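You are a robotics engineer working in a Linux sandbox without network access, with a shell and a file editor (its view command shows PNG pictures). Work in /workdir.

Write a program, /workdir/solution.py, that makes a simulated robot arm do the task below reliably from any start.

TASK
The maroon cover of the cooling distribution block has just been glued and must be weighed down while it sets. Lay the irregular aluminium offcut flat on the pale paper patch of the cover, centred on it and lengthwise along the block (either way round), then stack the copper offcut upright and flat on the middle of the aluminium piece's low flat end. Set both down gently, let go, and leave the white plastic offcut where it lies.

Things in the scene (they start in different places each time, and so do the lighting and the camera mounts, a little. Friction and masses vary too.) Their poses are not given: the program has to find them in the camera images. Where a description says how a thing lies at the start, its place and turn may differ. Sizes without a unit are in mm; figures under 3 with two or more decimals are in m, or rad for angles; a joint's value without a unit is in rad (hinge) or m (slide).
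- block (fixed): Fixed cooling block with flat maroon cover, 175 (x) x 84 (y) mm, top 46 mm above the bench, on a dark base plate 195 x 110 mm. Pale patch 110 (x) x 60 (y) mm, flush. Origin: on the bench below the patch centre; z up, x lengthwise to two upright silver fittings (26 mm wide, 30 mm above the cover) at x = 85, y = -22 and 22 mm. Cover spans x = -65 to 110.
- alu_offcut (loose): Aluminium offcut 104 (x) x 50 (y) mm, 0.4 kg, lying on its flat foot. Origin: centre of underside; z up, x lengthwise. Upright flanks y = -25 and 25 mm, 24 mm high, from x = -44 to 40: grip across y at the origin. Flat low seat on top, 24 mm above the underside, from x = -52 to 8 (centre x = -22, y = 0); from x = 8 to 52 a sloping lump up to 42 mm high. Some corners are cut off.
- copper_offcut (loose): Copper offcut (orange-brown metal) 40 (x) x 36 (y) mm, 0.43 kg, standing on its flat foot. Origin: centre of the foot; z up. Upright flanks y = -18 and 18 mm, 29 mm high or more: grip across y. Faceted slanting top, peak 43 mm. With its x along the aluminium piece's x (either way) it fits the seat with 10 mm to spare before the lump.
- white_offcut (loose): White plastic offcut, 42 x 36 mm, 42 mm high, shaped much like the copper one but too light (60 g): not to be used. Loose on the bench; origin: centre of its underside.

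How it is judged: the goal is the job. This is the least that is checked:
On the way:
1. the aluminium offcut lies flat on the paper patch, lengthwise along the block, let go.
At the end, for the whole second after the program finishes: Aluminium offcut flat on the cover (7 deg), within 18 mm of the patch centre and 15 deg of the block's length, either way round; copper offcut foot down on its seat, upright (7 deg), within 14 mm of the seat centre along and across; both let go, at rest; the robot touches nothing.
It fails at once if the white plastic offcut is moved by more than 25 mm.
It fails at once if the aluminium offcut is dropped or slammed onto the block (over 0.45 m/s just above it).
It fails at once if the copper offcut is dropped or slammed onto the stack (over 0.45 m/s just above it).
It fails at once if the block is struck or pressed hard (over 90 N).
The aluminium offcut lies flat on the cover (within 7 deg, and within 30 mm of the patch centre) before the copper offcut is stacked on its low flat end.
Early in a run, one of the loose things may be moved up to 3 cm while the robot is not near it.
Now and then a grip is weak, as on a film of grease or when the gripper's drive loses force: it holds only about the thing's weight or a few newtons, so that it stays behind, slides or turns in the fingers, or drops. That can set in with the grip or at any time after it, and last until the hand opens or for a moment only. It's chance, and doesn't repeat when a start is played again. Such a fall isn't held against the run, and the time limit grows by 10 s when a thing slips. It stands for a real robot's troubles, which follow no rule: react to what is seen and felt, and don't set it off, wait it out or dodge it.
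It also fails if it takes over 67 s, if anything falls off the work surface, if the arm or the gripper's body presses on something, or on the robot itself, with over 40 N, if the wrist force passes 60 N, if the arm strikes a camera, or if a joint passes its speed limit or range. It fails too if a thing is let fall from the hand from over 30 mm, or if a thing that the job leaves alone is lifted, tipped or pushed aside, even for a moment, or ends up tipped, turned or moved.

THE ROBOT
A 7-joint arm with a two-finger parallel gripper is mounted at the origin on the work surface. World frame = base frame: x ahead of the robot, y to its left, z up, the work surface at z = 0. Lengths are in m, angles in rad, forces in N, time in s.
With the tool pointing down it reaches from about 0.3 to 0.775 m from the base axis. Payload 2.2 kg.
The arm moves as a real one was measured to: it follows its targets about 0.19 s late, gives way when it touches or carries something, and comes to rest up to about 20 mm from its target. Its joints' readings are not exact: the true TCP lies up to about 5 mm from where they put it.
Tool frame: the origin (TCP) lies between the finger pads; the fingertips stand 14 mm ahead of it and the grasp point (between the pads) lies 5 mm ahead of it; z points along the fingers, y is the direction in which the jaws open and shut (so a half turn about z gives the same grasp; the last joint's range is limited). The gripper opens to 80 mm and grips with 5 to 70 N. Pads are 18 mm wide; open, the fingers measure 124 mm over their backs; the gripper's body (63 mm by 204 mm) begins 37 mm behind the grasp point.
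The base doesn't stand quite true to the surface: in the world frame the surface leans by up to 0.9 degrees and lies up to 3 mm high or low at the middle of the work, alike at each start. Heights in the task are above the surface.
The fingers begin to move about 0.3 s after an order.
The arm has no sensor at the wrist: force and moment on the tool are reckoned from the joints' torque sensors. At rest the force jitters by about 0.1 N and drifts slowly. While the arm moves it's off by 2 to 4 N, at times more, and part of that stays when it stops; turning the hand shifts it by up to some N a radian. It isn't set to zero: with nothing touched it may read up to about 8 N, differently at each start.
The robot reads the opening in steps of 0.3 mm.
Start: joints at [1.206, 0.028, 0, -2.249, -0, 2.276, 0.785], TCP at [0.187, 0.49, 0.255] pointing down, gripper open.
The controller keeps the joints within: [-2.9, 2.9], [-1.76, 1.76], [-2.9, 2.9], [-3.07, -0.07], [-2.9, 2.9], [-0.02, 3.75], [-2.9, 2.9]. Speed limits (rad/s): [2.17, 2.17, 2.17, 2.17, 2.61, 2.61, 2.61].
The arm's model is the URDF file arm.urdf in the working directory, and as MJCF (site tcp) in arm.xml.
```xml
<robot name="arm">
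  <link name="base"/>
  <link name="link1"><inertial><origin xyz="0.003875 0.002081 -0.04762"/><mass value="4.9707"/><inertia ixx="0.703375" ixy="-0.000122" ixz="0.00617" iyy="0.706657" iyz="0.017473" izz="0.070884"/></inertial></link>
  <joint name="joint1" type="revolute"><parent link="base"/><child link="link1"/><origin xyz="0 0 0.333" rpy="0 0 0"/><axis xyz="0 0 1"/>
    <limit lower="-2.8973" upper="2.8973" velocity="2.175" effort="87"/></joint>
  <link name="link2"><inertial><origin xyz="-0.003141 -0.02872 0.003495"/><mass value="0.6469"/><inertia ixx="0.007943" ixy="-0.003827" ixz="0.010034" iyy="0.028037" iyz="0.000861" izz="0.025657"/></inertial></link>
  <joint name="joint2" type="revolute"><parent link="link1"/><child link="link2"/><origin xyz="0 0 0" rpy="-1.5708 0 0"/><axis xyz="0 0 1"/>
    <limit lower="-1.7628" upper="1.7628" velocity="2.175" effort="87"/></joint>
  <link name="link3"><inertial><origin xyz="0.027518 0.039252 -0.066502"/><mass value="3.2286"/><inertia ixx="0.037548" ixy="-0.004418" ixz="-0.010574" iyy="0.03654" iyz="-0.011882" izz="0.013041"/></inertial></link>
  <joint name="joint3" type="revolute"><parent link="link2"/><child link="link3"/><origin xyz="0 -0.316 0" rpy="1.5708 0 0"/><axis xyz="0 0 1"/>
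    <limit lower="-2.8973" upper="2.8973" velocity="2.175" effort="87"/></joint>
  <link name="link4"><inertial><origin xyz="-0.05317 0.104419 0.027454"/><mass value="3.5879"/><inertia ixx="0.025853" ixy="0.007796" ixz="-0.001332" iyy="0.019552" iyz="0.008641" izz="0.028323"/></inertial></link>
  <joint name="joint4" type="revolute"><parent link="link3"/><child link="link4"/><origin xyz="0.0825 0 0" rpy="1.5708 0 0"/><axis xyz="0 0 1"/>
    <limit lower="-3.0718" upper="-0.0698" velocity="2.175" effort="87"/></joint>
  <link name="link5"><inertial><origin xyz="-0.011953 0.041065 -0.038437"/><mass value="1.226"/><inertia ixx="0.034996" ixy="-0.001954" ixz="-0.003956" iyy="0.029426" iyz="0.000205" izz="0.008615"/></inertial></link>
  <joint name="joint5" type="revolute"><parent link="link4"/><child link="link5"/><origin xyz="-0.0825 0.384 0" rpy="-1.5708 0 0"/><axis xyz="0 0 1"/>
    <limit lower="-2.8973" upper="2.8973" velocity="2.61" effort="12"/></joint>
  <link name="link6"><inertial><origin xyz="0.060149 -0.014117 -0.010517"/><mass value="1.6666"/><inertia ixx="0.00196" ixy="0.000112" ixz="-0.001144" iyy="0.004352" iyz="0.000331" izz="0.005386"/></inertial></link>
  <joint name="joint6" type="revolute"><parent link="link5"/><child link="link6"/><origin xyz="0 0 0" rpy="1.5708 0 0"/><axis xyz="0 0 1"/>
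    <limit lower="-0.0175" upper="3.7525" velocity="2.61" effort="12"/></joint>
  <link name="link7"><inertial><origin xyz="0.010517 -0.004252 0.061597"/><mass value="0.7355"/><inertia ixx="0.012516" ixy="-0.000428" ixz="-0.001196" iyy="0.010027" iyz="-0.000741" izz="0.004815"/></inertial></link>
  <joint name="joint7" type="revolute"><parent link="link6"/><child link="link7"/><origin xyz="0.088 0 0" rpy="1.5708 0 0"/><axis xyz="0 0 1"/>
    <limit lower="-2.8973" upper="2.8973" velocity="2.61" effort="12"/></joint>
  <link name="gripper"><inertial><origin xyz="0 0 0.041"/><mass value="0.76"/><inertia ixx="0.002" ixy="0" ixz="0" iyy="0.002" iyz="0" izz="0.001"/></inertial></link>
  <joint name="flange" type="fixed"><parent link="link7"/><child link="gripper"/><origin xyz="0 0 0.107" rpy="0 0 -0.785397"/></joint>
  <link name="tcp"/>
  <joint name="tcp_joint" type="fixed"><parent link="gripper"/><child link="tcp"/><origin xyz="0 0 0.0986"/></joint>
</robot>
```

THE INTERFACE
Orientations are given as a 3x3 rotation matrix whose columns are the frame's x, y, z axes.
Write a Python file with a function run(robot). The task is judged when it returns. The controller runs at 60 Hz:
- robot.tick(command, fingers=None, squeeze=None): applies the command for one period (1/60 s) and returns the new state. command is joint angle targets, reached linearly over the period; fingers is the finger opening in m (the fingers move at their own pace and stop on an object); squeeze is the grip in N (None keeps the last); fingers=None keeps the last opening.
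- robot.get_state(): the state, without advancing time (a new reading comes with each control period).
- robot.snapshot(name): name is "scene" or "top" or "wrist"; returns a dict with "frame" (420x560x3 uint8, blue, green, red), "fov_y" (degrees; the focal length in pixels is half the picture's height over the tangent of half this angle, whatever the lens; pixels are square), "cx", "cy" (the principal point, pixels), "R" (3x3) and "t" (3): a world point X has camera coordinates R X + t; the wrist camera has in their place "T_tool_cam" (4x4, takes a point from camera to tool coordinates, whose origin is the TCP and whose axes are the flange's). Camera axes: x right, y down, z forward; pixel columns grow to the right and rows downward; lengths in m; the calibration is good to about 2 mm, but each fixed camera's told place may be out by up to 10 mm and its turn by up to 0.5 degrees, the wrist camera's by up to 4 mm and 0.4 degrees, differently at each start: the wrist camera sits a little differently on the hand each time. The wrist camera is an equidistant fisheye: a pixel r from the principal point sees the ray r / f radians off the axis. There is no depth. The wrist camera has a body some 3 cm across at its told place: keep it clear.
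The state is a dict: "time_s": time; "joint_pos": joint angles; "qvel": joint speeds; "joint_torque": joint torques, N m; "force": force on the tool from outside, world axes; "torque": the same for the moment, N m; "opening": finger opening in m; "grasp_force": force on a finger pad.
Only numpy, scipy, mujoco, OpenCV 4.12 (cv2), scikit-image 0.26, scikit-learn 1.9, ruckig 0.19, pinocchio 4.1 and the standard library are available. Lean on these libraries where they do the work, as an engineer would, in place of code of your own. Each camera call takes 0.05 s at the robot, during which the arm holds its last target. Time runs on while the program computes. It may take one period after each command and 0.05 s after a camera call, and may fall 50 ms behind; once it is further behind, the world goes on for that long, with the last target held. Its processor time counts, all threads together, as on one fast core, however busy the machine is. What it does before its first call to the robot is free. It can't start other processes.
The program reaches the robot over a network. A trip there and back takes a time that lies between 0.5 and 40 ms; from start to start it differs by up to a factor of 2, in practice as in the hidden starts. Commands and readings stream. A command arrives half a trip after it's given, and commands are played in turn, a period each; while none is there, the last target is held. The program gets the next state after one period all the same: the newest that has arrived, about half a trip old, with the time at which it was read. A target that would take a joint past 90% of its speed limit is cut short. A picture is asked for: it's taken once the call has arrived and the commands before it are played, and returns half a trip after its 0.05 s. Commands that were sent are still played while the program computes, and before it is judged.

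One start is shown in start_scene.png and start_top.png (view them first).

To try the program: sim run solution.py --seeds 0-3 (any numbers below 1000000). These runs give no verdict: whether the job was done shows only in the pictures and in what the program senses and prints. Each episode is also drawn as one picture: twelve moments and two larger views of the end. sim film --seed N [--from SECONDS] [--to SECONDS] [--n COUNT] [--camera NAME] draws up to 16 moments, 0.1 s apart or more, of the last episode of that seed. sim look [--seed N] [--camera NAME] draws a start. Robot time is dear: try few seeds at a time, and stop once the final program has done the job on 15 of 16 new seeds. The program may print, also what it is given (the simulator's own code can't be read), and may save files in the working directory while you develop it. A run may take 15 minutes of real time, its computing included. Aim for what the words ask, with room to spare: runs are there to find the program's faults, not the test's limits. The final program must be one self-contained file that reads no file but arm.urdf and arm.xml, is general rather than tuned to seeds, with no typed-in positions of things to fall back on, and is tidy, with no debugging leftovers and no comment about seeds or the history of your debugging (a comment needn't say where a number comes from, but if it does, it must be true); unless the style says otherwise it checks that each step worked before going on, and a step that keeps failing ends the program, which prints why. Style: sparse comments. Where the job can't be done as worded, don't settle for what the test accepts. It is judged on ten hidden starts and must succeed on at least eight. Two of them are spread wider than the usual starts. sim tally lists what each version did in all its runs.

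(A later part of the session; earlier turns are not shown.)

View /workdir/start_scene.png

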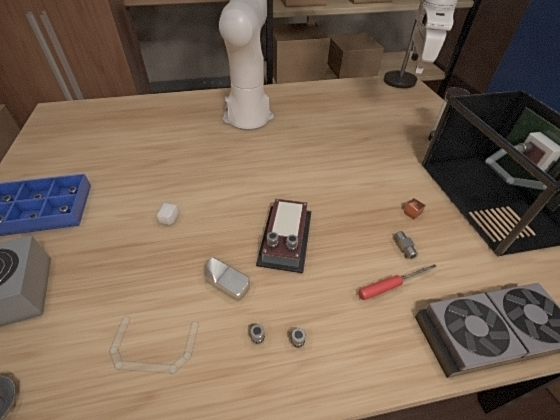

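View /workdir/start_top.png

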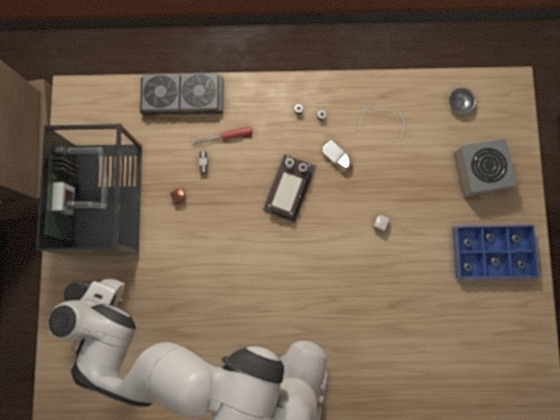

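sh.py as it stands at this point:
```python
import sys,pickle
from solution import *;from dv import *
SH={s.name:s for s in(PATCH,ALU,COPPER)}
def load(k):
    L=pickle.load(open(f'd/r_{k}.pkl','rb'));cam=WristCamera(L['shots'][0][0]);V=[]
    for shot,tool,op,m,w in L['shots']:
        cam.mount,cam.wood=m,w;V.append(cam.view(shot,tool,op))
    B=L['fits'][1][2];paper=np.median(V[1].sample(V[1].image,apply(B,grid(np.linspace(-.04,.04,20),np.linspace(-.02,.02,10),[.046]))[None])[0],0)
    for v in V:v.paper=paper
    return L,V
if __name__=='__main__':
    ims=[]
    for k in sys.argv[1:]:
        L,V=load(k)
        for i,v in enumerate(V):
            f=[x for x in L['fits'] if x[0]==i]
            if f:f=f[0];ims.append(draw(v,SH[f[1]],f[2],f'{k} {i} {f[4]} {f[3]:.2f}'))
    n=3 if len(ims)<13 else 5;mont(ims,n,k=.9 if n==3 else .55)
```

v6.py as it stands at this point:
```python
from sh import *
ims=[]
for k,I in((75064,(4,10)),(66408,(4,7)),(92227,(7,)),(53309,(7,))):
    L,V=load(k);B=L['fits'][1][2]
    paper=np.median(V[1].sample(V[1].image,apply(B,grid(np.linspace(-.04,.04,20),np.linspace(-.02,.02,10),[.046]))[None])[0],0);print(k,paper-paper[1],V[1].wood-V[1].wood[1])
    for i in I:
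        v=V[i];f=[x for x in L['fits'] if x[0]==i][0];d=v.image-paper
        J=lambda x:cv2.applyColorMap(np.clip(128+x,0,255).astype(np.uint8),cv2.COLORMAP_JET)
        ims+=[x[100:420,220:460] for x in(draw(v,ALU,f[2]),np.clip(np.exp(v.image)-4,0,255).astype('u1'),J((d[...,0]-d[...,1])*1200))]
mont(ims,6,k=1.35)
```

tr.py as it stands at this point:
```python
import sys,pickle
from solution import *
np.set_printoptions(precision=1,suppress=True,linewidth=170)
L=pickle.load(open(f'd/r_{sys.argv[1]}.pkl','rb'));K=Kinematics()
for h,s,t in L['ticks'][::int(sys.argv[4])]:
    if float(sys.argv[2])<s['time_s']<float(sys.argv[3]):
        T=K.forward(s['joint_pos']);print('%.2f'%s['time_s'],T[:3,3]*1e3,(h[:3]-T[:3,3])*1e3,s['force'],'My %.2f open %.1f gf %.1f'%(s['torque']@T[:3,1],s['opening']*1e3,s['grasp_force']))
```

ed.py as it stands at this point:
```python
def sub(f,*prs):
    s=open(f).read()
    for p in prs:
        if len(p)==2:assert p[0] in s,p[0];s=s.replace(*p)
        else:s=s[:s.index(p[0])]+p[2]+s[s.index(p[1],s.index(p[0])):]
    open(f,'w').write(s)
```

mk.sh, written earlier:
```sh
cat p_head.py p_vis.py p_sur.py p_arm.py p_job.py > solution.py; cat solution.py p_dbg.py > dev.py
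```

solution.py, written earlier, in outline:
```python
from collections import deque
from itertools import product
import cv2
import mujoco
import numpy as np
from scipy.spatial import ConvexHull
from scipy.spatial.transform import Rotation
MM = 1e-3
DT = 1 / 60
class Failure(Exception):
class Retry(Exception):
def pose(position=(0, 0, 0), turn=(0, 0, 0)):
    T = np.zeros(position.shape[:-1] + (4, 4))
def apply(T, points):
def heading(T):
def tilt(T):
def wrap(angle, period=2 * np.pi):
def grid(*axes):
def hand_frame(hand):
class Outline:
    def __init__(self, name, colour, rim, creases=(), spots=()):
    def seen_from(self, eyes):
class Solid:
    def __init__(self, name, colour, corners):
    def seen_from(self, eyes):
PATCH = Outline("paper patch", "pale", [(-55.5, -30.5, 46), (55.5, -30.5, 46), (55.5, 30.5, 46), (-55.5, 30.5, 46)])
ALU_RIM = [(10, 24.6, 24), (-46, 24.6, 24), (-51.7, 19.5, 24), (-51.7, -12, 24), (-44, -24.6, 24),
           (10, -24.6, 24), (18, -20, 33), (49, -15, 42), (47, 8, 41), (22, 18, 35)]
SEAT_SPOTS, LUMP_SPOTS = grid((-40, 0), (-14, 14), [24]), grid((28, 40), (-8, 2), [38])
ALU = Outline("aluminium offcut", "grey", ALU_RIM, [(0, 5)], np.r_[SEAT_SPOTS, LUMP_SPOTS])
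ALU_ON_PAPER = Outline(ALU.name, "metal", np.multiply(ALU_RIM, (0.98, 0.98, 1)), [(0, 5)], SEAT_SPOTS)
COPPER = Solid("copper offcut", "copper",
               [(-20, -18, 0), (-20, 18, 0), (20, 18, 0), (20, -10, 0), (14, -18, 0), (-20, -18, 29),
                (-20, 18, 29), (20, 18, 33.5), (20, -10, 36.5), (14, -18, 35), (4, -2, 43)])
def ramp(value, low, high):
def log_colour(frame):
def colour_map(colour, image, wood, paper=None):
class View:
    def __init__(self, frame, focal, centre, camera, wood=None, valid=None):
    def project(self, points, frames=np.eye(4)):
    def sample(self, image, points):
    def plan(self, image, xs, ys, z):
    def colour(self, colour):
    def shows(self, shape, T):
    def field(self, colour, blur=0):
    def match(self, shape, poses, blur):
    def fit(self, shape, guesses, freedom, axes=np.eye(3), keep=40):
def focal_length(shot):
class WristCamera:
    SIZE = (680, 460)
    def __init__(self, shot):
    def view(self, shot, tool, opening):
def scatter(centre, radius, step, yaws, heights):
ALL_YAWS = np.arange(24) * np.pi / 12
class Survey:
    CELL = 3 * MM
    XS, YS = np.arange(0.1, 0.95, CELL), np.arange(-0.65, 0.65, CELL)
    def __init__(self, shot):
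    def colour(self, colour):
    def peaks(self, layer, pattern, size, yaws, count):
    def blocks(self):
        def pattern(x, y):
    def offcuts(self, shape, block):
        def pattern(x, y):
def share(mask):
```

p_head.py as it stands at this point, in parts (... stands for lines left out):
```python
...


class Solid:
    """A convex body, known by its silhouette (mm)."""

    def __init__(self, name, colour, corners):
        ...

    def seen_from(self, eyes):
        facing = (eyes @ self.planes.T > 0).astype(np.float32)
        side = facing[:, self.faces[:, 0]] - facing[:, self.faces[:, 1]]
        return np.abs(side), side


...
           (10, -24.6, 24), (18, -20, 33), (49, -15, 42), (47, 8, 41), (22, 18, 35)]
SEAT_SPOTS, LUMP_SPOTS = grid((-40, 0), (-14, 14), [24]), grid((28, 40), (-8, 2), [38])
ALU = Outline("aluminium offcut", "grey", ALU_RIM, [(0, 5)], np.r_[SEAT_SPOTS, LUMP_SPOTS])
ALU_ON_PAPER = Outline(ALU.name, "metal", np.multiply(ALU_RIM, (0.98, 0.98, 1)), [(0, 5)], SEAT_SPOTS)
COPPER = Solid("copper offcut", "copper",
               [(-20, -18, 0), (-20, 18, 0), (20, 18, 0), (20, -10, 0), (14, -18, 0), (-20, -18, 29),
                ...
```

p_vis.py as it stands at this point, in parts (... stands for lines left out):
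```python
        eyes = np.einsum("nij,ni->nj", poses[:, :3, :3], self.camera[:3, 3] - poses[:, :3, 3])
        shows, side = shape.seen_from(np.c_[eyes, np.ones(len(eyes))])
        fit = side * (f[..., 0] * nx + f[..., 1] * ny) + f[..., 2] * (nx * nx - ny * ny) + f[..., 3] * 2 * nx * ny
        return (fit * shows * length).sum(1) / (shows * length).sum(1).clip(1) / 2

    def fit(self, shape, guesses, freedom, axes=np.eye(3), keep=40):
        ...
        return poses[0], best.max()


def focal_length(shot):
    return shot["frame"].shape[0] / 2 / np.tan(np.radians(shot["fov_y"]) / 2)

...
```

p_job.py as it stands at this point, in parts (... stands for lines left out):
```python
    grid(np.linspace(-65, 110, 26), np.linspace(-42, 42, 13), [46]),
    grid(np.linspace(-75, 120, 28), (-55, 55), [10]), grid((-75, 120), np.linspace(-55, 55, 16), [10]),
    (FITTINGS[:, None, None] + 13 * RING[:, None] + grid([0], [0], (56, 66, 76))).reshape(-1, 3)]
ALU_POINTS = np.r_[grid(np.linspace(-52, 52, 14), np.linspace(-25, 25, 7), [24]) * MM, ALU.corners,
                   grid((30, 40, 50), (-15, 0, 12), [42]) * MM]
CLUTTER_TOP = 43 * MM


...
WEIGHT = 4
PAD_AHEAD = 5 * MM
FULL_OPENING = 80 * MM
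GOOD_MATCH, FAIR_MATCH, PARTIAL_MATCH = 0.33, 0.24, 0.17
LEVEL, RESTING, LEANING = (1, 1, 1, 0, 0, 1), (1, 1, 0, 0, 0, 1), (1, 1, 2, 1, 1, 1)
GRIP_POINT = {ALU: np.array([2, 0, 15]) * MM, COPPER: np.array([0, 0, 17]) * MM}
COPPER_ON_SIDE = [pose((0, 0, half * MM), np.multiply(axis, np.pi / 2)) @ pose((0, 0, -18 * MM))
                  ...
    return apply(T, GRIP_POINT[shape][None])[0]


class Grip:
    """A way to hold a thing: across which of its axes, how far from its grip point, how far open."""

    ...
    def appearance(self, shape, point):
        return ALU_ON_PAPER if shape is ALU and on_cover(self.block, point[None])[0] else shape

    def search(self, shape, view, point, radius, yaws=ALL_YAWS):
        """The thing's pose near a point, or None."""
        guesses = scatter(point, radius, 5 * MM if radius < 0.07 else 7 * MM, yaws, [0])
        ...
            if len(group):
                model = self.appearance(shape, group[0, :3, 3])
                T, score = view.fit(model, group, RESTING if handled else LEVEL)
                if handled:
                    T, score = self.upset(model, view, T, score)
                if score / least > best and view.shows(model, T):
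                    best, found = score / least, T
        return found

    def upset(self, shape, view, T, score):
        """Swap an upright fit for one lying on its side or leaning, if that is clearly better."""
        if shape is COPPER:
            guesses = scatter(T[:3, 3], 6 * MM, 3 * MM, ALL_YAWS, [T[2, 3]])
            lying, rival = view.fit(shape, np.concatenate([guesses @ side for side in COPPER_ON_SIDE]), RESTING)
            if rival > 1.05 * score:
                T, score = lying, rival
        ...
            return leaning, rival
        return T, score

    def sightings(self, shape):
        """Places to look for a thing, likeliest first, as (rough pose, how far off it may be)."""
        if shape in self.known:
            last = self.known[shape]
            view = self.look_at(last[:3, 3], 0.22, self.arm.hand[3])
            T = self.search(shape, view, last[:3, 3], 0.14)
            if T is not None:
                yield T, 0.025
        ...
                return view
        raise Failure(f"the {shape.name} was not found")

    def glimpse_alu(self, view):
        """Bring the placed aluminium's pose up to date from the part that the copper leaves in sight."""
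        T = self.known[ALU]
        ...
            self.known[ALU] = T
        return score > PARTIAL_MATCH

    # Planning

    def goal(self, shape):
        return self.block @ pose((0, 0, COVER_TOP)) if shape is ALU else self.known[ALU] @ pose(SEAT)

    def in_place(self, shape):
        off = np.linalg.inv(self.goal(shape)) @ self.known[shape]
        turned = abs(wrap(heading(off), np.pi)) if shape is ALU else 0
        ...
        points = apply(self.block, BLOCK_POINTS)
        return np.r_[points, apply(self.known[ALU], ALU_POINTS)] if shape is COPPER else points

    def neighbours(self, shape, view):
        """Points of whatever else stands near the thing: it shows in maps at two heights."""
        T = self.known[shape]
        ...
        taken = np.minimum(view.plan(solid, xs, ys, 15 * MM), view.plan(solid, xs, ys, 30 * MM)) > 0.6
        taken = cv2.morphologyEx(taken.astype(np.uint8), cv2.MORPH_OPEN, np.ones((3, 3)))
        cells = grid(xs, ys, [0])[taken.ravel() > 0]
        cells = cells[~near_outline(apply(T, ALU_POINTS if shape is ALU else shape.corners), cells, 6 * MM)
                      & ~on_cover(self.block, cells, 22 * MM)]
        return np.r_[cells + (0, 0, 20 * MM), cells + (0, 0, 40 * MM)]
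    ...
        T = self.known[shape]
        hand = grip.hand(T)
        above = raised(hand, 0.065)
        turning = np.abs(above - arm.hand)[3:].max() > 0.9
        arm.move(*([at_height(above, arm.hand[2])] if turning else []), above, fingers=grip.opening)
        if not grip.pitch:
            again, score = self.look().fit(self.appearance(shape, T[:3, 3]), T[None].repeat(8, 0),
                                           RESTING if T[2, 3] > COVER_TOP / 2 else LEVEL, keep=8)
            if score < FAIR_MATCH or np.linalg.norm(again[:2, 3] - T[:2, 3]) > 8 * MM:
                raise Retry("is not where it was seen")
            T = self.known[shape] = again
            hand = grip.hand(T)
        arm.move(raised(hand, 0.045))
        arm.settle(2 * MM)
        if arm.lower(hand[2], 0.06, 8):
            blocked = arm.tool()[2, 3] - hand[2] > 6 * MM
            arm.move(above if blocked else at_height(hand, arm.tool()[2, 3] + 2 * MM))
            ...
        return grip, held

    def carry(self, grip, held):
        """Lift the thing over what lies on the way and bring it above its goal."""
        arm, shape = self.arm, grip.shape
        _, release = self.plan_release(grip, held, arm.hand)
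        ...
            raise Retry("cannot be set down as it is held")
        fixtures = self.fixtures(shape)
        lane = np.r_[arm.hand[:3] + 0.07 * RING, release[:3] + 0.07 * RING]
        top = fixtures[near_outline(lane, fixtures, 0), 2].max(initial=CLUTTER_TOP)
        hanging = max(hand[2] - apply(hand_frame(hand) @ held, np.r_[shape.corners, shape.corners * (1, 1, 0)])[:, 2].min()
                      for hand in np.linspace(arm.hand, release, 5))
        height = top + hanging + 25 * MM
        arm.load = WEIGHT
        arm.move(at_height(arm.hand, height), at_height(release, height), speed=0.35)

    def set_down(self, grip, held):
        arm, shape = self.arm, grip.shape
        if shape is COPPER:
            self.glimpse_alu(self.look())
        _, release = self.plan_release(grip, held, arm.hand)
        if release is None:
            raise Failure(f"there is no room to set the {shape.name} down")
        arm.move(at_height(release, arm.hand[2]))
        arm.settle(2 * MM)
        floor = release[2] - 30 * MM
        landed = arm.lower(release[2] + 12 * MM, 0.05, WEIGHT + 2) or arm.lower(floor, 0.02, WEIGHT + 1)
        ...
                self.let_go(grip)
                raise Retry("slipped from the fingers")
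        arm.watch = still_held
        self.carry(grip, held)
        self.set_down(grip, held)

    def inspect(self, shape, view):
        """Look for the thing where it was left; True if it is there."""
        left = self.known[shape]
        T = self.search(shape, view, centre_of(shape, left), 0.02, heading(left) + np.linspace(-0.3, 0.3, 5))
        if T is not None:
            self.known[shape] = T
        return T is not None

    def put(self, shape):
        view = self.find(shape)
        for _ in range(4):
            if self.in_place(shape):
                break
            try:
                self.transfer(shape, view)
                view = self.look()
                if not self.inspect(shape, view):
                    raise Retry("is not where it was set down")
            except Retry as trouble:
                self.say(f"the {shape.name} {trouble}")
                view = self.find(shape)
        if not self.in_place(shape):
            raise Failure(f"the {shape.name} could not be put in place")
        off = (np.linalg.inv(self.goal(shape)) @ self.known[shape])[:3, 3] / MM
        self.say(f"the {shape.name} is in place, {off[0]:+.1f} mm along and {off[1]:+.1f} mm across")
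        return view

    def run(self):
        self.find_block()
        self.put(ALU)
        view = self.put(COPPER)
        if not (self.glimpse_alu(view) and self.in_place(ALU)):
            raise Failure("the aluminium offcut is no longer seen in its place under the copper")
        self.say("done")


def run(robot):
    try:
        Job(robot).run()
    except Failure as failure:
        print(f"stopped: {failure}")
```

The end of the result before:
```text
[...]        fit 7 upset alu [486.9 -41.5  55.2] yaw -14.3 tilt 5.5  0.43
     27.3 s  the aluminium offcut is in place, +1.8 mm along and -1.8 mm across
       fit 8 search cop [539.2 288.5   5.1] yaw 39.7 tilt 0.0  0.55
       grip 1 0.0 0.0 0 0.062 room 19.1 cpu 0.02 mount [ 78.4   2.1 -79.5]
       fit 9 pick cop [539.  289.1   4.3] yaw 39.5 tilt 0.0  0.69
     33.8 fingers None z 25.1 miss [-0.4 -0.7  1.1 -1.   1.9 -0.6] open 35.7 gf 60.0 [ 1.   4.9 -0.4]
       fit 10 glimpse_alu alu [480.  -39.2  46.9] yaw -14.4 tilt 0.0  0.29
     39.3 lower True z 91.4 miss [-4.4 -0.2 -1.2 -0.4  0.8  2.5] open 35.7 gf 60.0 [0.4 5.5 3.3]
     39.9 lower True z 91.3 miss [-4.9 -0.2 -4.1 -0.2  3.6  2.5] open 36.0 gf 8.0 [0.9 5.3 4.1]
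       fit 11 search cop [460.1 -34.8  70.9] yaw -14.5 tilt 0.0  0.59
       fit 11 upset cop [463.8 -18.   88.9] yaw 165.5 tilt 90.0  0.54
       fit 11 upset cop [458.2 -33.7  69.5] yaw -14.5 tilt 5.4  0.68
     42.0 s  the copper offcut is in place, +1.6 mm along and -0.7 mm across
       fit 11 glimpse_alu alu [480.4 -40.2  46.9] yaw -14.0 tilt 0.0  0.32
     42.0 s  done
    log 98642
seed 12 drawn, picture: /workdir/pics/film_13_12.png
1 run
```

```bash
cd /workdir; cat > v6.py <<'E'
from sh import *
ims=[]
for k,I in((93402,(8,11)),(72260,(7,8)),(59842,(8,)),(98642,(11,))):
    L,V=load(k)
    for i in I:
        v=V[i];f=[x for x in L['fits'] if x[0]==i][0]
        ims+=[x[120:420,220:460] for x in(draw(v,SH[f[1]],f[2]),np.clip(np.exp(v.image)-4,0,255).astype('u1'),cv2.cvtColor((v.colour('copper' if f[1][0]=='c' else 'metal')*255).astype('u1'),8))]
mont(ims,6,k=1.35)
E
python3 v6.py; python3 tr.py 98642 10.8 12.2 4; python3 tr.py 98642 37.5 40 6
```

View /workdir/m.png

```text
10.81 [ 566.  -196.1   18.4] [-0.5  0.3  1.3] [ 2.3  6.2 -0.2] My 0.63 open 49.6 gf 60.0
10.88 [ 566.  -196.1   18.4] [-0.6  0.4  1.3] [1.7 5.6 0.5] My 0.66 open 49.6 gf 60.0
10.94 [ 566.  -196.1   18.4] [-0.6  0.4  1.3] [1.5 5.6 0.4] My 0.70 open 49.6 gf 60.0
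11.01 [ 566.  -196.1   18.4] [-0.6  0.4  1.6] [2.  5.6 0.3] My 0.71 open 49.9 gf 32.7
11.07 [ 566.1 -196.2   18.4] [-0.7  0.4  3.5] [0.6 6.3 0.1] My 0.50 open 49.9 gf 24.3
11.14 [ 566.9 -196.4   19.2] [-1.4  0.6  7.2] [ 1.8  5.5 -3.7] My 0.73 open 49.9 gf 23.9
11.21 [ 568.  -196.8   21.9] [-2.6  1.  11.7] [ 1.5  4.8 -5.1] My 0.51 open 49.9 gf 23.8
11.28 [ 569.5 -197.3   27.5] [-4.   1.5 16. ] [ 1.5  5.2 -5.3] My 0.59 open 49.6 gf 23.8
11.34 [ 570.6 -197.7   35.9] [-5.1  1.9 19.6] [-0.6  4.1  1.4] My 0.46 open 47.4 gf 5.1
11.43 [ 572.1 -198.1   51. ] [-6.6  2.4 19.7] [ 3.   5.3 -2.1] My 0.49 open 31.0 gf 0.0
11.49 [ 572.9 -198.3   65.2] [-7.4  2.5 13.2] [ 2.8  5.  -1.3] My 0.58 open 17.4 gf 0.0
11.56 [ 571.8 -197.9   77.2] [-6.5  2.1  4.2] [3.7 6.3 1.8] My 0.76 open 5.4 gf 0.0
11.62 [ 569.9 -197.2   82.9] [-4.5  1.4 -1.5] [3.4 6.8 0.5] My 0.75 open 1.3 gf 0.0
11.69 [ 568.2 -196.6   83.3] [-2.8  0.8 -1.9] [ 4.3  6.8 -0. ] My 0.85 open 0.3 gf 0.0
11.76 [ 566.8 -196.1   82.1] [-1.4  0.3 -0.8] [ 3.1  7.  -0.6] My 0.81 open 2.2 gf 0.0
11.82 [ 566.5 -196.    81.9] [-1.1  0.2 -0.5] [ 3.5  6.9 -0.1] My 0.86 open 7.3 gf 0.0
11.89 [ 566.5 -196.    81.9] [-1.1  0.2 -0.6] [3.4 7.  0. ] My 0.86 open 13.6 gf 0.0
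11.96 [ 566.5 -196.    81.9] [-1.1  0.2 -0.6] [3.5 7.  0.2] My 0.90 open 20.2 gf 0.0
12.03 [ 566.5 -196.    81.9] [-1.1  0.2 -0.6] [3.5 6.8 0.2] My 0.88 open 26.9 gf 0.0
12.09 [ 566.5 -196.    81.9] [-1.1  0.2 -0.6] [3.6 6.9 0. ] My 0.85 open 33.5 gf 0.0
12.16 [ 566.5 -196.    81.9] [-1.1  0.2 -0.6] [ 3.5  6.9 -0. ] My 0.86 open 40.1 gf 0.0
37.56 [456.8 -33.3 136. ] [ 2.3 -0.6 -1. ] [ 2.3  6.  -5.4] My -0.17 open 35.7 gf 60.0
37.66 [456.9 -33.2 136. ] [ 2.2 -0.6 -1.1] [ 2.4  5.9 -5.3] My -0.17 open 35.7 gf 60.0
37.76 [456.9 -33.2 136. ] [ 2.2 -0.6 -1.7] [ 2.4  5.9 -5.2] My -0.16 open 35.7 gf 60.0
37.86 [456.9 -33.2 135.9] [ 2.3 -0.6 -5.7] [ 2.6  5.9 -4.1] My -0.13 open 35.7 gf 60.0
37.96 [456.2 -33.2 132.2] [ 2.9 -0.7 -7. ] [ 2.4  6.1 -4. ] My -0.19 open 35.7 gf 60.0
38.06 [455.6 -33.1 125.8] [ 3.5 -0.7 -5.6] [ 2.2  6.2 -5.4] My -0.17 open 35.7 gf 60.0
38.16 [455.5 -33.1 119.7] [ 3.6 -0.7 -4.5] [ 2.   6.2 -5.4] My -0.17 open 35.7 gf 60.0
38.26 [456.7 -33.2 114.5] [ 2.4 -0.7 -4.3] [ 1.6  6.  -5. ] My -0.06 open 35.7 gf 60.0
38.36 [459.1 -33.4 110. ] [-0.  -0.5 -3.9] [ 1.1  6.4 -4.5] My 0.12 open 35.7 gf 60.0
38.46 [462.1 -33.6 105.9] [-2.9 -0.3 -1.9] [ 1.1  6.1 -4.5] My 0.27 open 35.7 gf 60.0
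38.56 [463.8 -33.7 103.2] [-4.7 -0.1  0.7] [ 1.5  6.  -5.2] My 0.13 open 35.7 gf 60.0
38.66 [464.3 -33.7 102.2] [-5.2 -0.1  1. ] [ 1.6  6.1 -4.9] My 0.10 open 35.7 gf 60.0
38.76 [464.2 -33.7 101.7] [-5.1 -0.1 -0.5] [ 1.4  6.1 -4. ] My 0.10 open 35.7 gf 60.0
38.86 [464.2 -33.7  99.9] [-5.1 -0.1 -0.7] [ 1.4  5.8 -4.5] My 0.07 open 35.7 gf 60.0
38.96 [464.1 -33.7  97.9] [-5.  -0.1 -0.7] [ 1.4  5.6 -4.3] My 0.06 open 35.7 gf 60.0
39.06 [463.9 -33.7  96. ] [-4.7 -0.2 -0.7] [ 1.8  5.7 -4.1] My 0.01 open 35.7 gf 60.0
39.16 [463.6 -33.7  94. ] [-4.5 -0.2 -0.8] [ 2.   5.9 -4. ] My -0.01 open 35.7 gf 60.0
39.26 [463.4 -33.7  92.1] [-4.3 -0.2 -0.8] [ 1.8  5.7 -3.8] My 0.03 open 35.7 gf 60.0
39.36 [463.8 -33.7  91.5] [-4.7 -0.2 -1.3] [ 2.1  6.  -2.5] My -0.02 open 36.0 gf 8.0
39.46 [464.1 -33.7  91.5] [-5.  -0.2 -1.3] [ 1.6  5.8 -1.9] My -0.08 open 36.0 gf 8.0
39.56 [464.1 -33.7  91.5] [-4.9 -0.2 -1.3] [ 2.   5.8 -1.8] My 0.03 open 36.0 gf 8.0
39.66 [464.1 -33.7  91.5] [-4.9 -0.2 -1.3] [ 1.9  5.7 -1.8] My 0.01 open 36.0 gf 8.0
39.76 [464.1 -33.7  91.5] [-4.9 -0.2 -1.3] [ 2.   5.8 -1.8] My 0.03 open 36.0 gf 8.0
39.86 [464.1 -33.7  91.5] [-4.9 -0.2 -2.9] [ 2.   5.9 -1.8] My 0.04 open 36.0 gf 8.0
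39.96 [464.1 -33.7  91.4] [-5.  -0.1 -3.9] [0.5 5.4 3. ] My -0.31 open 36.0 gf 8.0
```

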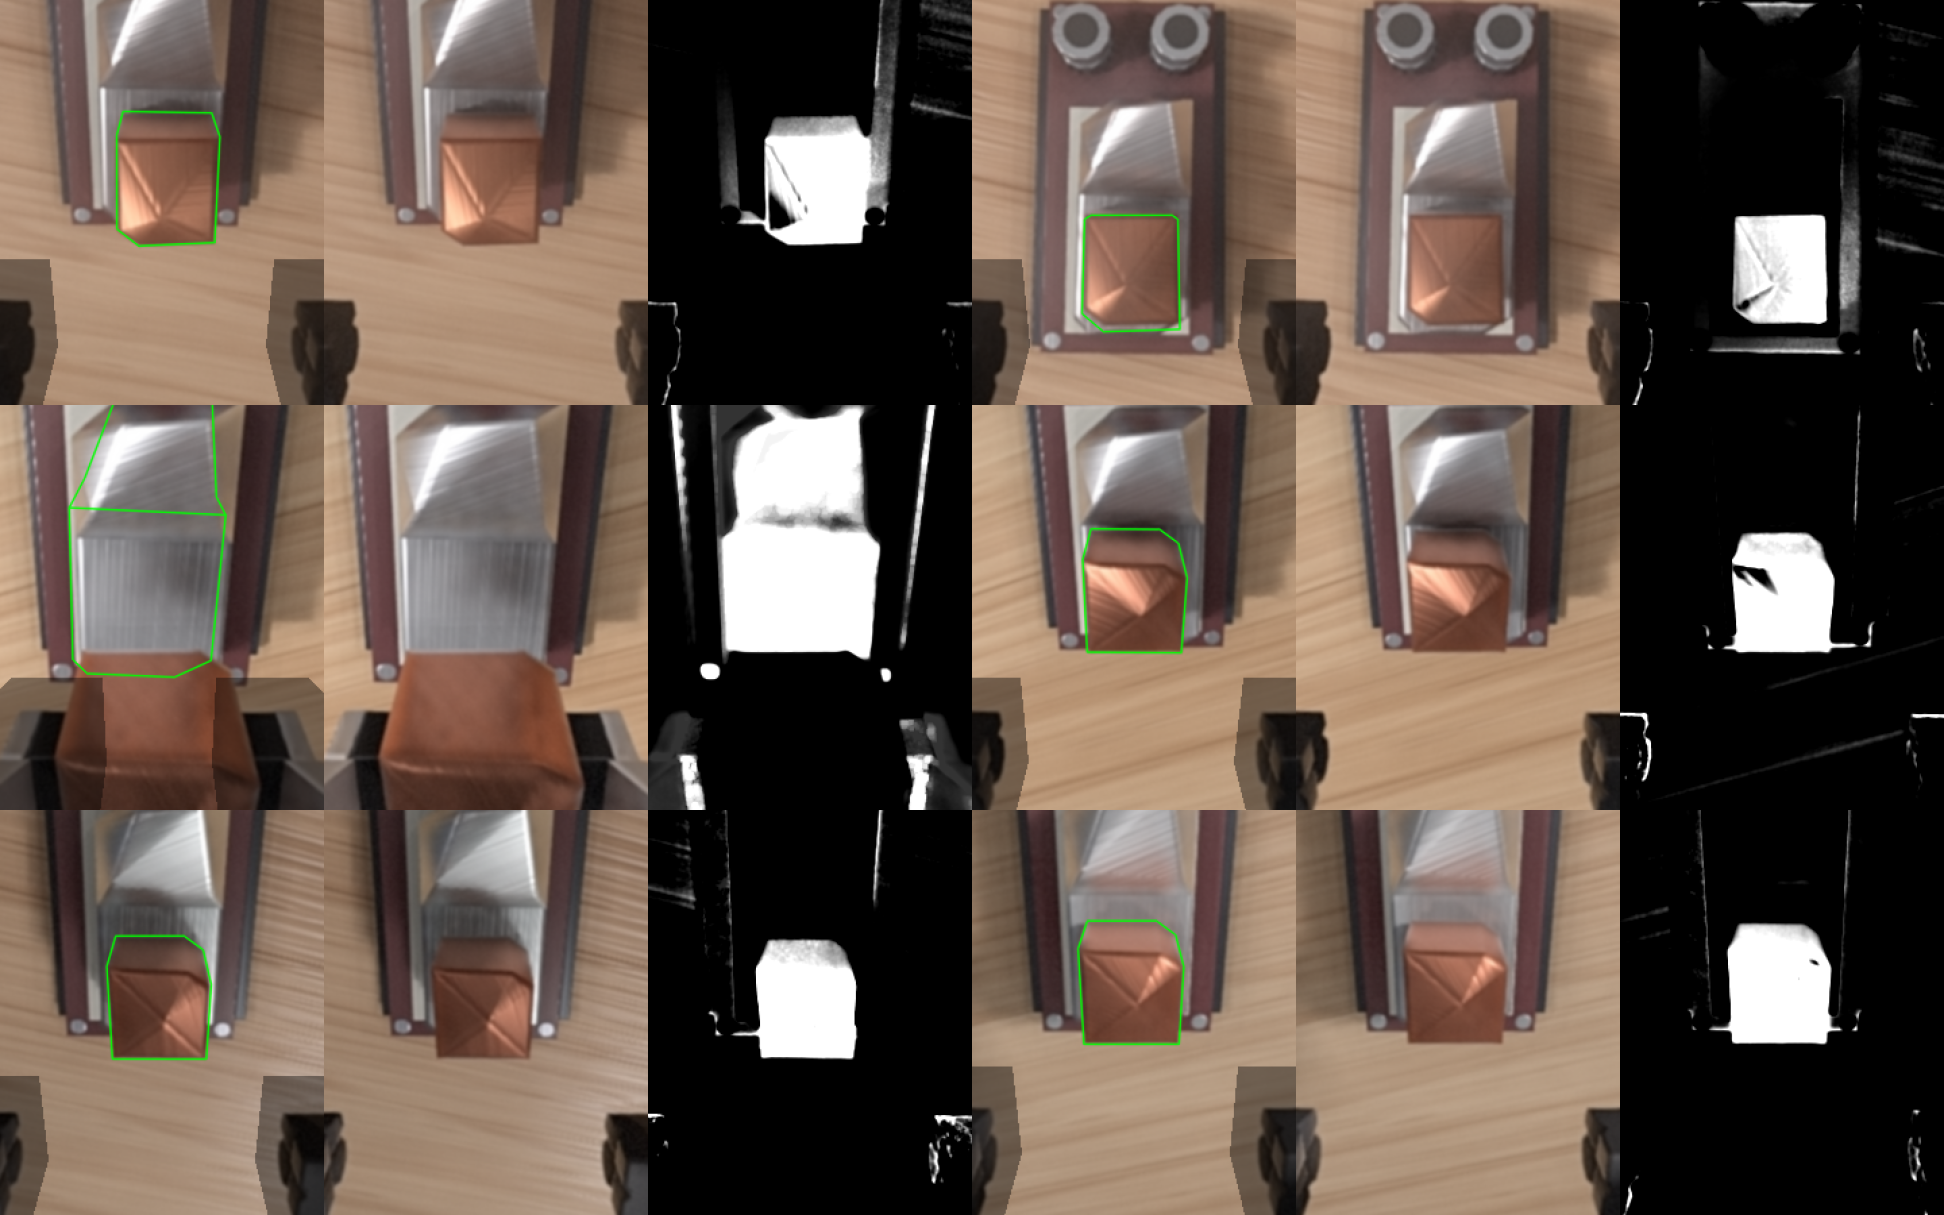

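```bash
cd /workdir; python3 - <<'E'
from ed import sub
sub('p_head.py',("55.5","55.7"),("30.5","30.7"),("(0.98, 0.98, 1)","(0.99, 0.99, 1)"),
('"""A convex body, known by its silhouette (mm)."""','"""A convex body, known by its silhouette and creases (mm)."""'),
("        side = facing[:, self.faces[:, 0]] - facing[:, self.faces[:, 1]]\n        return np.abs(side), side","        left, right = facing[:, self.faces[:, 0]], facing[:, self.faces[:, 1]]\n        return np.maximum(left, right), left - right"))
sub('p_vis.py',("/ (shows * length).sum(1).clip(1)","/ (abs(side) * length).sum(1).clip(1)"),
("    def fit(","def focal_length",'''    def fit(self, shape, guesses, give, leaning=False, keep=40):
        """Climb from the best guesses, coarse to fine; the height may stray from theirs by about the give."""
        random = np.random.default_rng(0)
        middle = shape.corners.mean(0)
        poses = guesses[np.resize(np.argsort(-self.match(shape, guesses, 6)), keep)]
        heights = poses[:, 2, 3]
        reach = np.r_[np.full(3, 2 * MM), 0.06 * np.array([leaning, leaning, 1])]
        for blur, scale, rounds, survivors in (4, 1, 3, keep // 2), (2, 0.5, 4, keep // 8), (1, 0.2, 6, 1):
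            for _ in range(rounds):
                nudge = random.normal(size=(48, 6)) * reach * scale * np.linspace(0, 1.3, 48)[:, None]
                centred = poses @ pose(middle)
                trials = pose(turn=nudge[:, 3:]) @ centred[:, None]
                trials[..., :3, 3] = centred[:, None, :3, 3] + nudge[:, :3]
                trials = trials @ pose(-middle)
                scores = self.match(shape, trials.reshape(-1, 4, 4), blur).reshape(len(poses), -1)
                scores -= 0.02 * ((trials[..., 2, 3] - heights[:, None]) / give) ** 2
                poses, best = trials[np.arange(len(poses)), scores.argmax(1)], scores.max(1)
            order = np.argsort(-best)[:survivors]
            poses, heights = poses[order], heights[order]
        return poses[0], best.max()


'''))
sub('p_arm.py',("trim=1.8","trim=0.9"))
sub('p_job.py',
("GOOD_MATCH, FAIR_MATCH, PARTIAL_MATCH = 0.33, 0.24, 0.17","GOOD_MATCH, FAIR_MATCH, PARTIAL_MATCH = 0.36, 0.27, 0.2"),
("LEVEL, RESTING, LEANING = (1, 1, 1, 0, 0, 1), (1, 1, 0, 0, 0, 1), (1, 1, 2, 1, 1, 1)","HEIGHT_UNKNOWN, HEIGHT_KNOWN = 30 * MM, 3 * MM"),
("RESTING if T[2, 3] > COVER_TOP / 2 else LEVEL, keep=8","HEIGHT_KNOWN, keep=8"),("T[None].repeat(8, 0),\n                                           ","T[None], "),
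("LEANING","HEIGHT_UNKNOWN, leaning=True"),("RESTING","HEIGHT_KNOWN"),("LEVEL","HEIGHT_UNKNOWN"),
("radius, yaws=ALL_YAWS):","radius, yaws=ALL_YAWS, bedded=False):"),
("""                if handled:
                    T, score = self.upset(model, view, T, score)
""","""                if handled and shape is COPPER:
                    T, score = maybe_toppled(view, T, score)
                if handled and not bedded:
                    T, score = maybe_leaning(view, model, T, score)
"""),
("    def upset(","    def sightings",""),
("class Grip:",'''def maybe_toppled(view, T, score):
    """Swap an upright fit of the copper for one on its side, if that is better."""
    guesses = scatter(T[:3, 3], 6 * MM, 3 * MM, ALL_YAWS, [T[2, 3]])
    lying, rival = max((view.fit(COPPER, guesses @ side, HEIGHT_KNOWN, keep=24) for side in COPPER_ON_SIDE),
                       key=lambda fit: fit[1])
    return (lying, rival) if rival > score else (T, score)


def maybe_leaning(view, shape, T, score):
    """Swap a level fit for a leaning one, if that is clearly better."""
    middle = pose(shape.corners.mean(0))
    leans = np.linspace(-0.6, 0.6, 7)
    guesses = pose(turn=grid(leans, leans, [0])) @ T
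    guesses[:, :, 3] = (T @ middle)[:, 3]
    leaning, rival = view.fit(shape, guesses @ np.linalg.inv(middle), HEIGHT_UNKNOWN, leaning=True, keep=24)
    clearly = rival > 1.3 * score and leaning[2, :3] @ T[2, :3] < np.cos(np.radians(10))
    return (leaning, rival) if clearly else (T, score)


class Grip:'''),
("    def glimpse_alu","    # Planning",'''    def glimpse_alu(self, view, radius):
        """Bring the placed aluminium's pose up to date from the part that the copper leaves in sight."""
        T = self.known[ALU]
        yaws = heading(T) + 15 * radius * np.linspace(-1, 1, 5)
        guesses = scatter(T[:3, 3], radius, 3 * MM, yaws, [self.goal(ALU)[2, 3]])
        T, score = view.fit(ALU_ON_PAPER, guesses, HEIGHT_KNOWN)
        if score > PARTIAL_MATCH:
            self.known[ALU] = T
        return score > PARTIAL_MATCH

'''),
("        if shape is COPPER:\n            self.glimpse_alu(self.look())\n","        arm.settle(2 * MM)\n        floor",""),
("def set_down(self, grip, held):","def set_down(self, grip, held, release):"),
("speed=0.35)\n","speed=0.35)\n        return release\n"),("above its goal.","above its goal; returns where to let go."),
("        self.carry(grip, held)\n        self.set_down(grip, held)","        self.set_down(grip, held, self.carry(grip, held))"),
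("turning = np.abs(above - arm.hand)[3:].max() > 0.9","turning = grip.pitch or abs(above[3] - arm.hand[3]) > 0.9"),
("np.linspace(-0.3, 0.3, 5))","np.linspace(-0.3, 0.3, 5), True)"),
("            T = self.search(shape, view, last[:3, 3], 0.14)","""            if shape is COPPER and on_cover(self.block, last[None, :3, 3], 30 * MM)[0]:
                self.glimpse_alu(view, 18 * MM)
            T = self.search(shape, view, last[:3, 3], 0.14)"""),
("    def in_place","    def neighbours",'''    def in_place(self, shape, slack=1):
        off = np.linalg.inv(self.goal(shape)) @ self.known[shape]
        turned = abs(wrap(heading(off), np.pi)) if shape is ALU else 0
        return (np.linalg.norm(off[:2, 3]) < 8 * MM * slack and abs(off[2, 3]) < 12 * MM
                and turned < np.radians(7) * slack and tilt(off) < np.radians(6))

    def fixtures(self, shape):
        """Points of the block and of the other offcut, if its pose is known."""
        others = [apply(T, BULK[other]) for other, T in self.known.items() if other is not shape]
        return np.concatenate([apply(self.block, BLOCK_POINTS)] + others)

'''),
("ALU_POINTS = ","CLUTTER_TOP",'''BULK = {ALU: np.r_[grid(np.linspace(-52, 52, 14), np.linspace(-25, 25, 7), (0, 24)) * MM, ALU.corners,
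                   grid((30, 40, 50), (-15, 0, 12), [42]) * MM],
        COPPER: ((COPPER.corners[:, None] + COPPER.corners) / 2).reshape(-1, 3)}
'''),
("ALU_POINTS if shape is ALU else shape.corners","BULK[shape]"),("np.r_[shape.corners, shape.corners * (1, 1, 0)]","BULK[shape]"),
("    def put(","def run(robot)",'''    def put(self, shape):
        """Bring a thing to its goal, with up to four tries; returns the view that shows it there."""
        view = self.find(shape)
        for _ in range(4):
            if shape is COPPER and not self.in_place(ALU, slack=1.5) and not self.stacked():
                self.say("the aluminium offcut was knocked out of place")
                self.put(ALU)
                view = self.find(COPPER)
            if self.in_place(shape):
                break
            try:
                self.transfer(shape, view)
                view = self.look()
                if not self.inspect(shape, view):
                    raise Retry("is not where it was set down")
            except Retry as trouble:
                self.say(f"the {shape.name} {trouble}")
                view = self.find(shape)
        if not self.in_place(shape):
            raise Failure(f"the {shape.name} could not be put in place")
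        off = (np.linalg.inv(self.goal(shape)) @ self.known[shape])[:3, 3] / MM
        self.say(f"the {shape.name} is in place, {off[0]:+.1f} mm along and {off[1]:+.1f} mm across")
        return view

    def stacked(self):
        return near_outline(apply(self.known[ALU], ALU.corners), centre_of(COPPER, self.known[COPPER]), 15 * MM)

    def run(self):
        self.find_block()
        self.put(ALU)
        view = self.put(COPPER)
        if not (self.glimpse_alu(view, 3 * MM) and self.in_place(ALU, slack=1.5)):
            raise Failure("the aluminium offcut is no longer seen in its place under the copper")
        self.say("done")


'''))
E
sh mk.sh; cat > v8.py <<'E'
from sh import *
import time
np.set_printoptions(precision=1,suppress=True)
_f=View.fit;sc=[]
def f(*a,**k):
    r=_f(*a,**k);sc.append(round(float(r[1]),2));return r
View.fit=f
for k in (75064,66408,92227,53309,93676,72260,78346,59842,93402,98642):
    L,V=load(k);J=Job.__new__(Job);B=V[1].fit(PATCH,L['fits'][1][2][None],.03,keep=8)[0]
    if B[0,0]<0:B=B@pose(turn=(0,0,np.pi))
    B[:2,3]+=L['shots'][1][1][:2,:2]@(L['shots'][2][3]-L['shots'][1][3])[:2,3]
    J.block=B;J.bench=[B[:3,3]];J.known={};J.handled=set();print(k)
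    for i,v in enumerate(V):
        F=[x for x in L['fits'] if x[0]==i][0];sh=SH[F[1]];sc.clear();t=time.process_time()
        if F[4]=='pick':J.handled.add(sh)
        if F[4]!='search':continue
        T=J.search(sh,v,F[2][:3,3],.06)
        if T is None:print('  NONE',i,sc);continue
        if sh not in J.handled:J.bench.append(T[:3,3])
        J.known[sh]=T;print('  ',i,sh.name[:3],(np.linalg.inv(J.goal(sh))@T)[:3,3]*1e3 if T[2,3]>.03 else (T-F[2])[:3,3]*1e3,round(np.degrees(wrap(heading(T)-heading(F[2])))),round(np.degrees(tilt(T))),sc,'%.2fs'%(time.process_time()-t))
    sc.clear();print('  glimpse',J.glimpse_alu(v,.018),sc,(np.linalg.inv(J.goal(ALU))@J.known[ALU])[:3,3]*1e3)
E
OMP_NUM_THREADS=1 python3 v8.py
```

```bash
cd /workdir; cat > v9.py <<'E'
from solution import *
import time
np.set_printoptions(precision=2,suppress=True)
class R:
    def get_state(s):return dict(joint_pos=np.array([0,0.028,0,-2.249,0,2.276,.785]),force=np.zeros(3))
r=np.random.default_rng(0)
for mode in 'alu','cu','side','side_cover','side_seat':
  ok=0;tt=[]
  for n in range(30):
    J=Job.__new__(Job);J.arm=a=Arm(R());J.block=pose((r.uniform(.43,.68),r.uniform(-.1,.1),0),(0,0,r.uniform(-.6,.6)));J.known={}
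    sh=ALU if mode=='alu' else COPPER
    if sh is COPPER:J.known[ALU]=J.goal(ALU)@pose(turn=(0,0,np.pi*r.integers(2)))
    while 1:
        p=np.array([r.uniform(.3,.72),r.uniform(-.38,.38),0])
        if not on_cover(J.block,p[None],.075 if sh is ALU else .05)[0] and np.linalg.norm(p)<.77:break
    if mode=='side_seat':p=J.goal(COPPER)[:3,3]
    if mode=='side_cover':p=apply(J.block,np.array([[r.uniform(-50,40),.08,0]]))[0]
    T=pose(p,(0,0,r.uniform(0,7)))
    if 'side' in mode:T=T@COPPER_ON_SIDE[r.integers(4)]
    J.known[sh]=T;h=np.r_[p[:2]*np.clip(np.linalg.norm(p),.31,.74)/np.linalg.norm(p),.15,np.arctan2(p[1],p[0])+r.uniform(-1.2,1.8),0];a.q=a.kin.trace(np.linspace(a.hand,h,12),a.q)[-1];a.hand=h
    t=time.process_time()
    try:
        g=J.plan_grip(sh,J.fixtures(sh));hd=g.hand(T);a.q=a.kin.trace(np.r_[np.linspace(h,at_height(hd,.15),13),np.linspace(at_height(hd,.15),hd,13)],a.q)[-1];a.hand=hd
        rel=J.plan_release(g,g.squared(np.linalg.inv(hand_frame(hd))@T),hd)[1]
        if rel is None:print('  norelease')
        else:ok+=1
    except Failure:print('  fail',mode,p,np.linalg.norm(p).round(2),apply(np.linalg.inv(J.block),p[None])[0])
    tt.append(time.process_time()-t)
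  print(mode,ok,np.mean(tt),max(tt))
E
OMP_NUM_THREADS=1 python3 v9.py
```

```text
75064
   2 alu [ 0.9 -0.7  2.4] 0 0 [0.63] 0.14s
   4 alu [ 4.1 -1.2 -0.7] 1 0 [0.14, 0.18, 0.45, 0.49] 0.25s
   6 alu [-6.3 -1.8 -1.4] 0 0 [0.21, 0.25, 0.43, 0.48] 0.21s
   8 alu [6.5 2.4 0.4] 0 0 [0.17, 0.2, 0.48, 0.56] 0.21s
   10 alu [-6.4  2.2 -0.4] 179 0 [0.15, 0.17, 0.4, 0.47] 0.21s
  glimpse True [0.4] [-6.5  2.2 -0.6]
66408
   2 alu [0.1 0.2 1.8] 0 0 [0.65] 0.08s
   4 alu [ 6.1 -0.7 -0.7] -2 0 [0.15, 0.17, 0.57, 0.64] 0.18s
   5 cop [-0.2  0.  -0.6] 0 0 [0.84] 0.12s
   8 cop [ 0.1 -0.1 -2.6] 0 0 [0.19, 0.18, 0.17, 0.17, 0.17, 0.21, 0.85, 0.58, 0.6, 0.52, 0.61, 0.98] 0.40s
  glimpse True [0.48] [ 6.2 -1.2 -1. ]
92227
   2 alu [0.4 0.7 2.1] 0 0 [0.62] 0.11s
   4 alu [0.9 0.8 3.7] 0 0 [0.69, 0.7] 0.10s
   5 alu [0.9 0.6 2.6] 0 0 [0.63, 0.64] 0.10s
   7 alu [ 7.1 -1.2  0.3] 0 0 [0.17, 0.19, 0.52, 0.54] 0.19s
   9 alu [-6.5  0.4 -1.2] 1 0 [0.22, 0.22, 0.45, 0.48] 0.18s
   11 alu [ 4.9 -1.3 -0.7] 0 0 [0.14, 0.19, 0.5, 0.53] 0.18s
   12 cop [ 0.   0.  -0.2] 0 0 [0.9] 0.13s
   15 cop [-1.2  0.3 -0.4] 0 0 [0.41, 0.36, 0.35, 0.35, 0.34, 0.64, 0.93, 0.6, 0.64, 0.49, 0.6, 0.98] 0.41s
  glimpse True [0.41] [ 5.6 -1.   2.3]
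53309
   2 alu [0.  1.1 2.4] 0 0 [0.62] 0.09s
   4 alu [0.  1.1 3.4] 0 0 [0.64, 0.65] 0.11s
   5 alu [-0.   1.1  2.4] 0 0 [0.62, 0.64] 0.11s
   7 alu [ 4.4 -1.2 -0.5] -1 0 [0.12, 0.23, 0.53, 0.64] 0.20s
   8 cop [-0.1  0.  -0.7] 0 0 [0.81] 0.11s
   11 cop [-0.5 -3.9 -0.3] 2 0 [0.42, 0.32, 0.38, 0.32, 0.34, 0.56, 0.8, 0.59, 0.57, 0.53, 0.6, 0.87] 0.41s
  glimpse True [0.4] [ 5.2 -1.5  1.6]
93676
   2 alu [0.8 1.1 2.4] 0 0 [0.59] 0.08s
   5 alu [ 2.1 -1.9 -1.2] 1 0 [0.13, 0.16, 0.41, 0.46] 0.18s
   6 cop [0.1 0.1 0.4] 0 0 [0.81] 0.11s
   9 cop [ 0.4 -3.7 -0.4] 0 0 [0.48, 0.46, 0.43, 0.43, 0.41, 0.62, 0.68, 0.45, 0.48, 0.4, 0.51, 0.7] 0.40s
  glimpse True [0.35] [ 2.1 -2.1  0.7]
72260
   2 alu [-0.1  0.  -0. ] 0 0 [0.62] 0.09s
   4 alu [-0.4 -1.4 -0.8] 0 0 [0.14, 0.25, 0.46, 0.51] 0.19s
   5 cop [-0.2  0.1 -0.4] 0 0 [0.93] 0.11s
   8 cop [ 7.6  3.8 -1.8] 0 0 [0.47, 0.44, 0.48, 0.41, 0.39, 0.62, 0.84, 0.49, 0.77, 0.51, 0.62, 0.87] 0.38s
  glimpse True [0.39] [ 0.8 -1.5  1.8]
78346
   2 alu [-0.   0.   0.1] 0 0 [0.53] 0.08s
   4 alu [ 2.2 -3.1 -0.4] 0 0 [0.15, 0.24, 0.48, 0.57] 0.18s
   5 cop [-0.1 -0.  -0.1] 0 0 [0.77] 0.11s
   8 cop [-2.4 -0.9 -1.7] 0 0 [0.49, 0.45, 0.4, 0.45, 0.36, 0.65, 0.85, 0.54, 0.58, 0.46, 0.5, 0.87] 0.38s
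  glimpse True [0.39] [ 1.3 -2.2  1.8]
59842
   2 alu [ 0.1 -0.   0.1] 0 0 [0.59] 0.08s
   4 alu [ 0.2 -2.7 -1.3] 0 0 [0.21, 0.25, 0.52, 0.52] 0.18s
   5 cop [-0.6 -0.4 -2. ] -1 0 [0.97] 0.11s
   8 cop [-3.  -0.8 -2. ] 0 0 [0.47, 0.46, 0.46, 0.41, 0.4, 0.63, 0.85, 0.5, 0.74, 0.54, 0.68, 0.91] 0.39s
  glimpse True [0.42] [ 1.4 -2.9  2. ]
93402
   2 alu [-0.  -0.  -0.1] 0 0 [0.55] 0.08s
   4 alu [ 1.4 -2.9 -1.7] 0 0 [0.1, 0.13, 0.41, 0.46] 0.18s
   5 cop [-0.8 -0.  -1.7] 0 0 [0.69] 0.11s
   8 cop [-0.2 -1.7 -1.9] 2 0 [0.34, 0.32, 0.36, 0.32, 0.3, 0.49, 0.62, 0.44, 0.42, 0.33, 0.45, 0.7] 0.39s
   11 cop [ 2.   1.2 -3.3] 0 0 [0.22, 0.36, 0.28, 0.34, 0.39, 0.6, 0.76, 0.61, 0.61, 0.57, 0.67, 0.95] 0.40s
  glimpse True [0.52] [ 1.2 -1.9  0.9]
98642
   2 alu [ 0.1 -0.1  0. ] 0 0 [0.62] 0.08s
   4 alu [-0.1  0.  -0.2] 0 0 [0.69, 0.7] 0.10s
   5 alu [-0.  -0.  -0.5] 0 0 [0.63, 0.64] 0.10s
   7 alu [ 0.9 -1.8 -1.4] 0 0 [0.13, 0.42, 0.47, 0.5] 0.19s
   8 cop [-0.5  0.4 -1.4] 1 0 [0.78] 0.11s
   11 cop [-0.7 -0.2 -1.3] 0 0 [0.43, 0.42, 0.41, 0.39, 0.38, 0.62, 0.87, 0.43, 0.69, 0.51, 0.65, 0.86] 0.39s
  glimpse True [0.35] [ 1.3 -0.2  0.9]
```

```text
alu 30 0.022736144533333343 0.14474989300000002
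cu 30 0.019785321033333324 0.032513844999999986
  fail side [ 0.64 -0.22  0.  ] 0.68 [ 0.12 -0.11  0.  ]
  fail side [ 0.71 -0.05  0.  ] 0.72 [ 0.18 -0.1   0.  ]
  fail side [ 0.54 -0.27  0.  ] 0.61 [ 0.02 -0.28  0.  ]
  fail side [ 0.52 -0.23  0.  ] 0.56 [ 0.08 -0.14  0.  ]
  fail side [0.4  0.11 0.  ] 0.41 [-0.27  0.1   0.  ]
  fail side [ 0.31 -0.1   0.  ] 0.32 [-0.09 -0.15  0.  ]
  fail side [ 0.35 -0.32  0.  ] 0.48 [-0.33 -0.26  0.  ]
  norelease
  fail side [0.55 0.22 0.  ] 0.59 [0.05 0.16 0.  ]
  fail side [0.7  0.23 0.  ] 0.73 [0.17 0.1  0.  ]
side 20 0.14130995636666668 0.3497746659999996
Traceback (most recent call last):
  File "/workdir/v9.py", line 20, in <module>
    J.known[sh]=T;h=np.r_[p[:2]*np.clip(np.linalg.norm(p),.31,.74)/np.linalg.norm(p),.15,np.arctan2(p[1],p[0])+r.uniform(-1.2,1.8),0];a.q=a.kin.trace(np.linspace(a.hand,h,12),a.q)[-1];a.hand=h
                                                                                                                                          ~~~~~~~~~~~~~~~~~~~~~~~~~~~~~~~~~~~~~~~~~^^^^
TypeError: 'NoneType' object is not subscriptable
```

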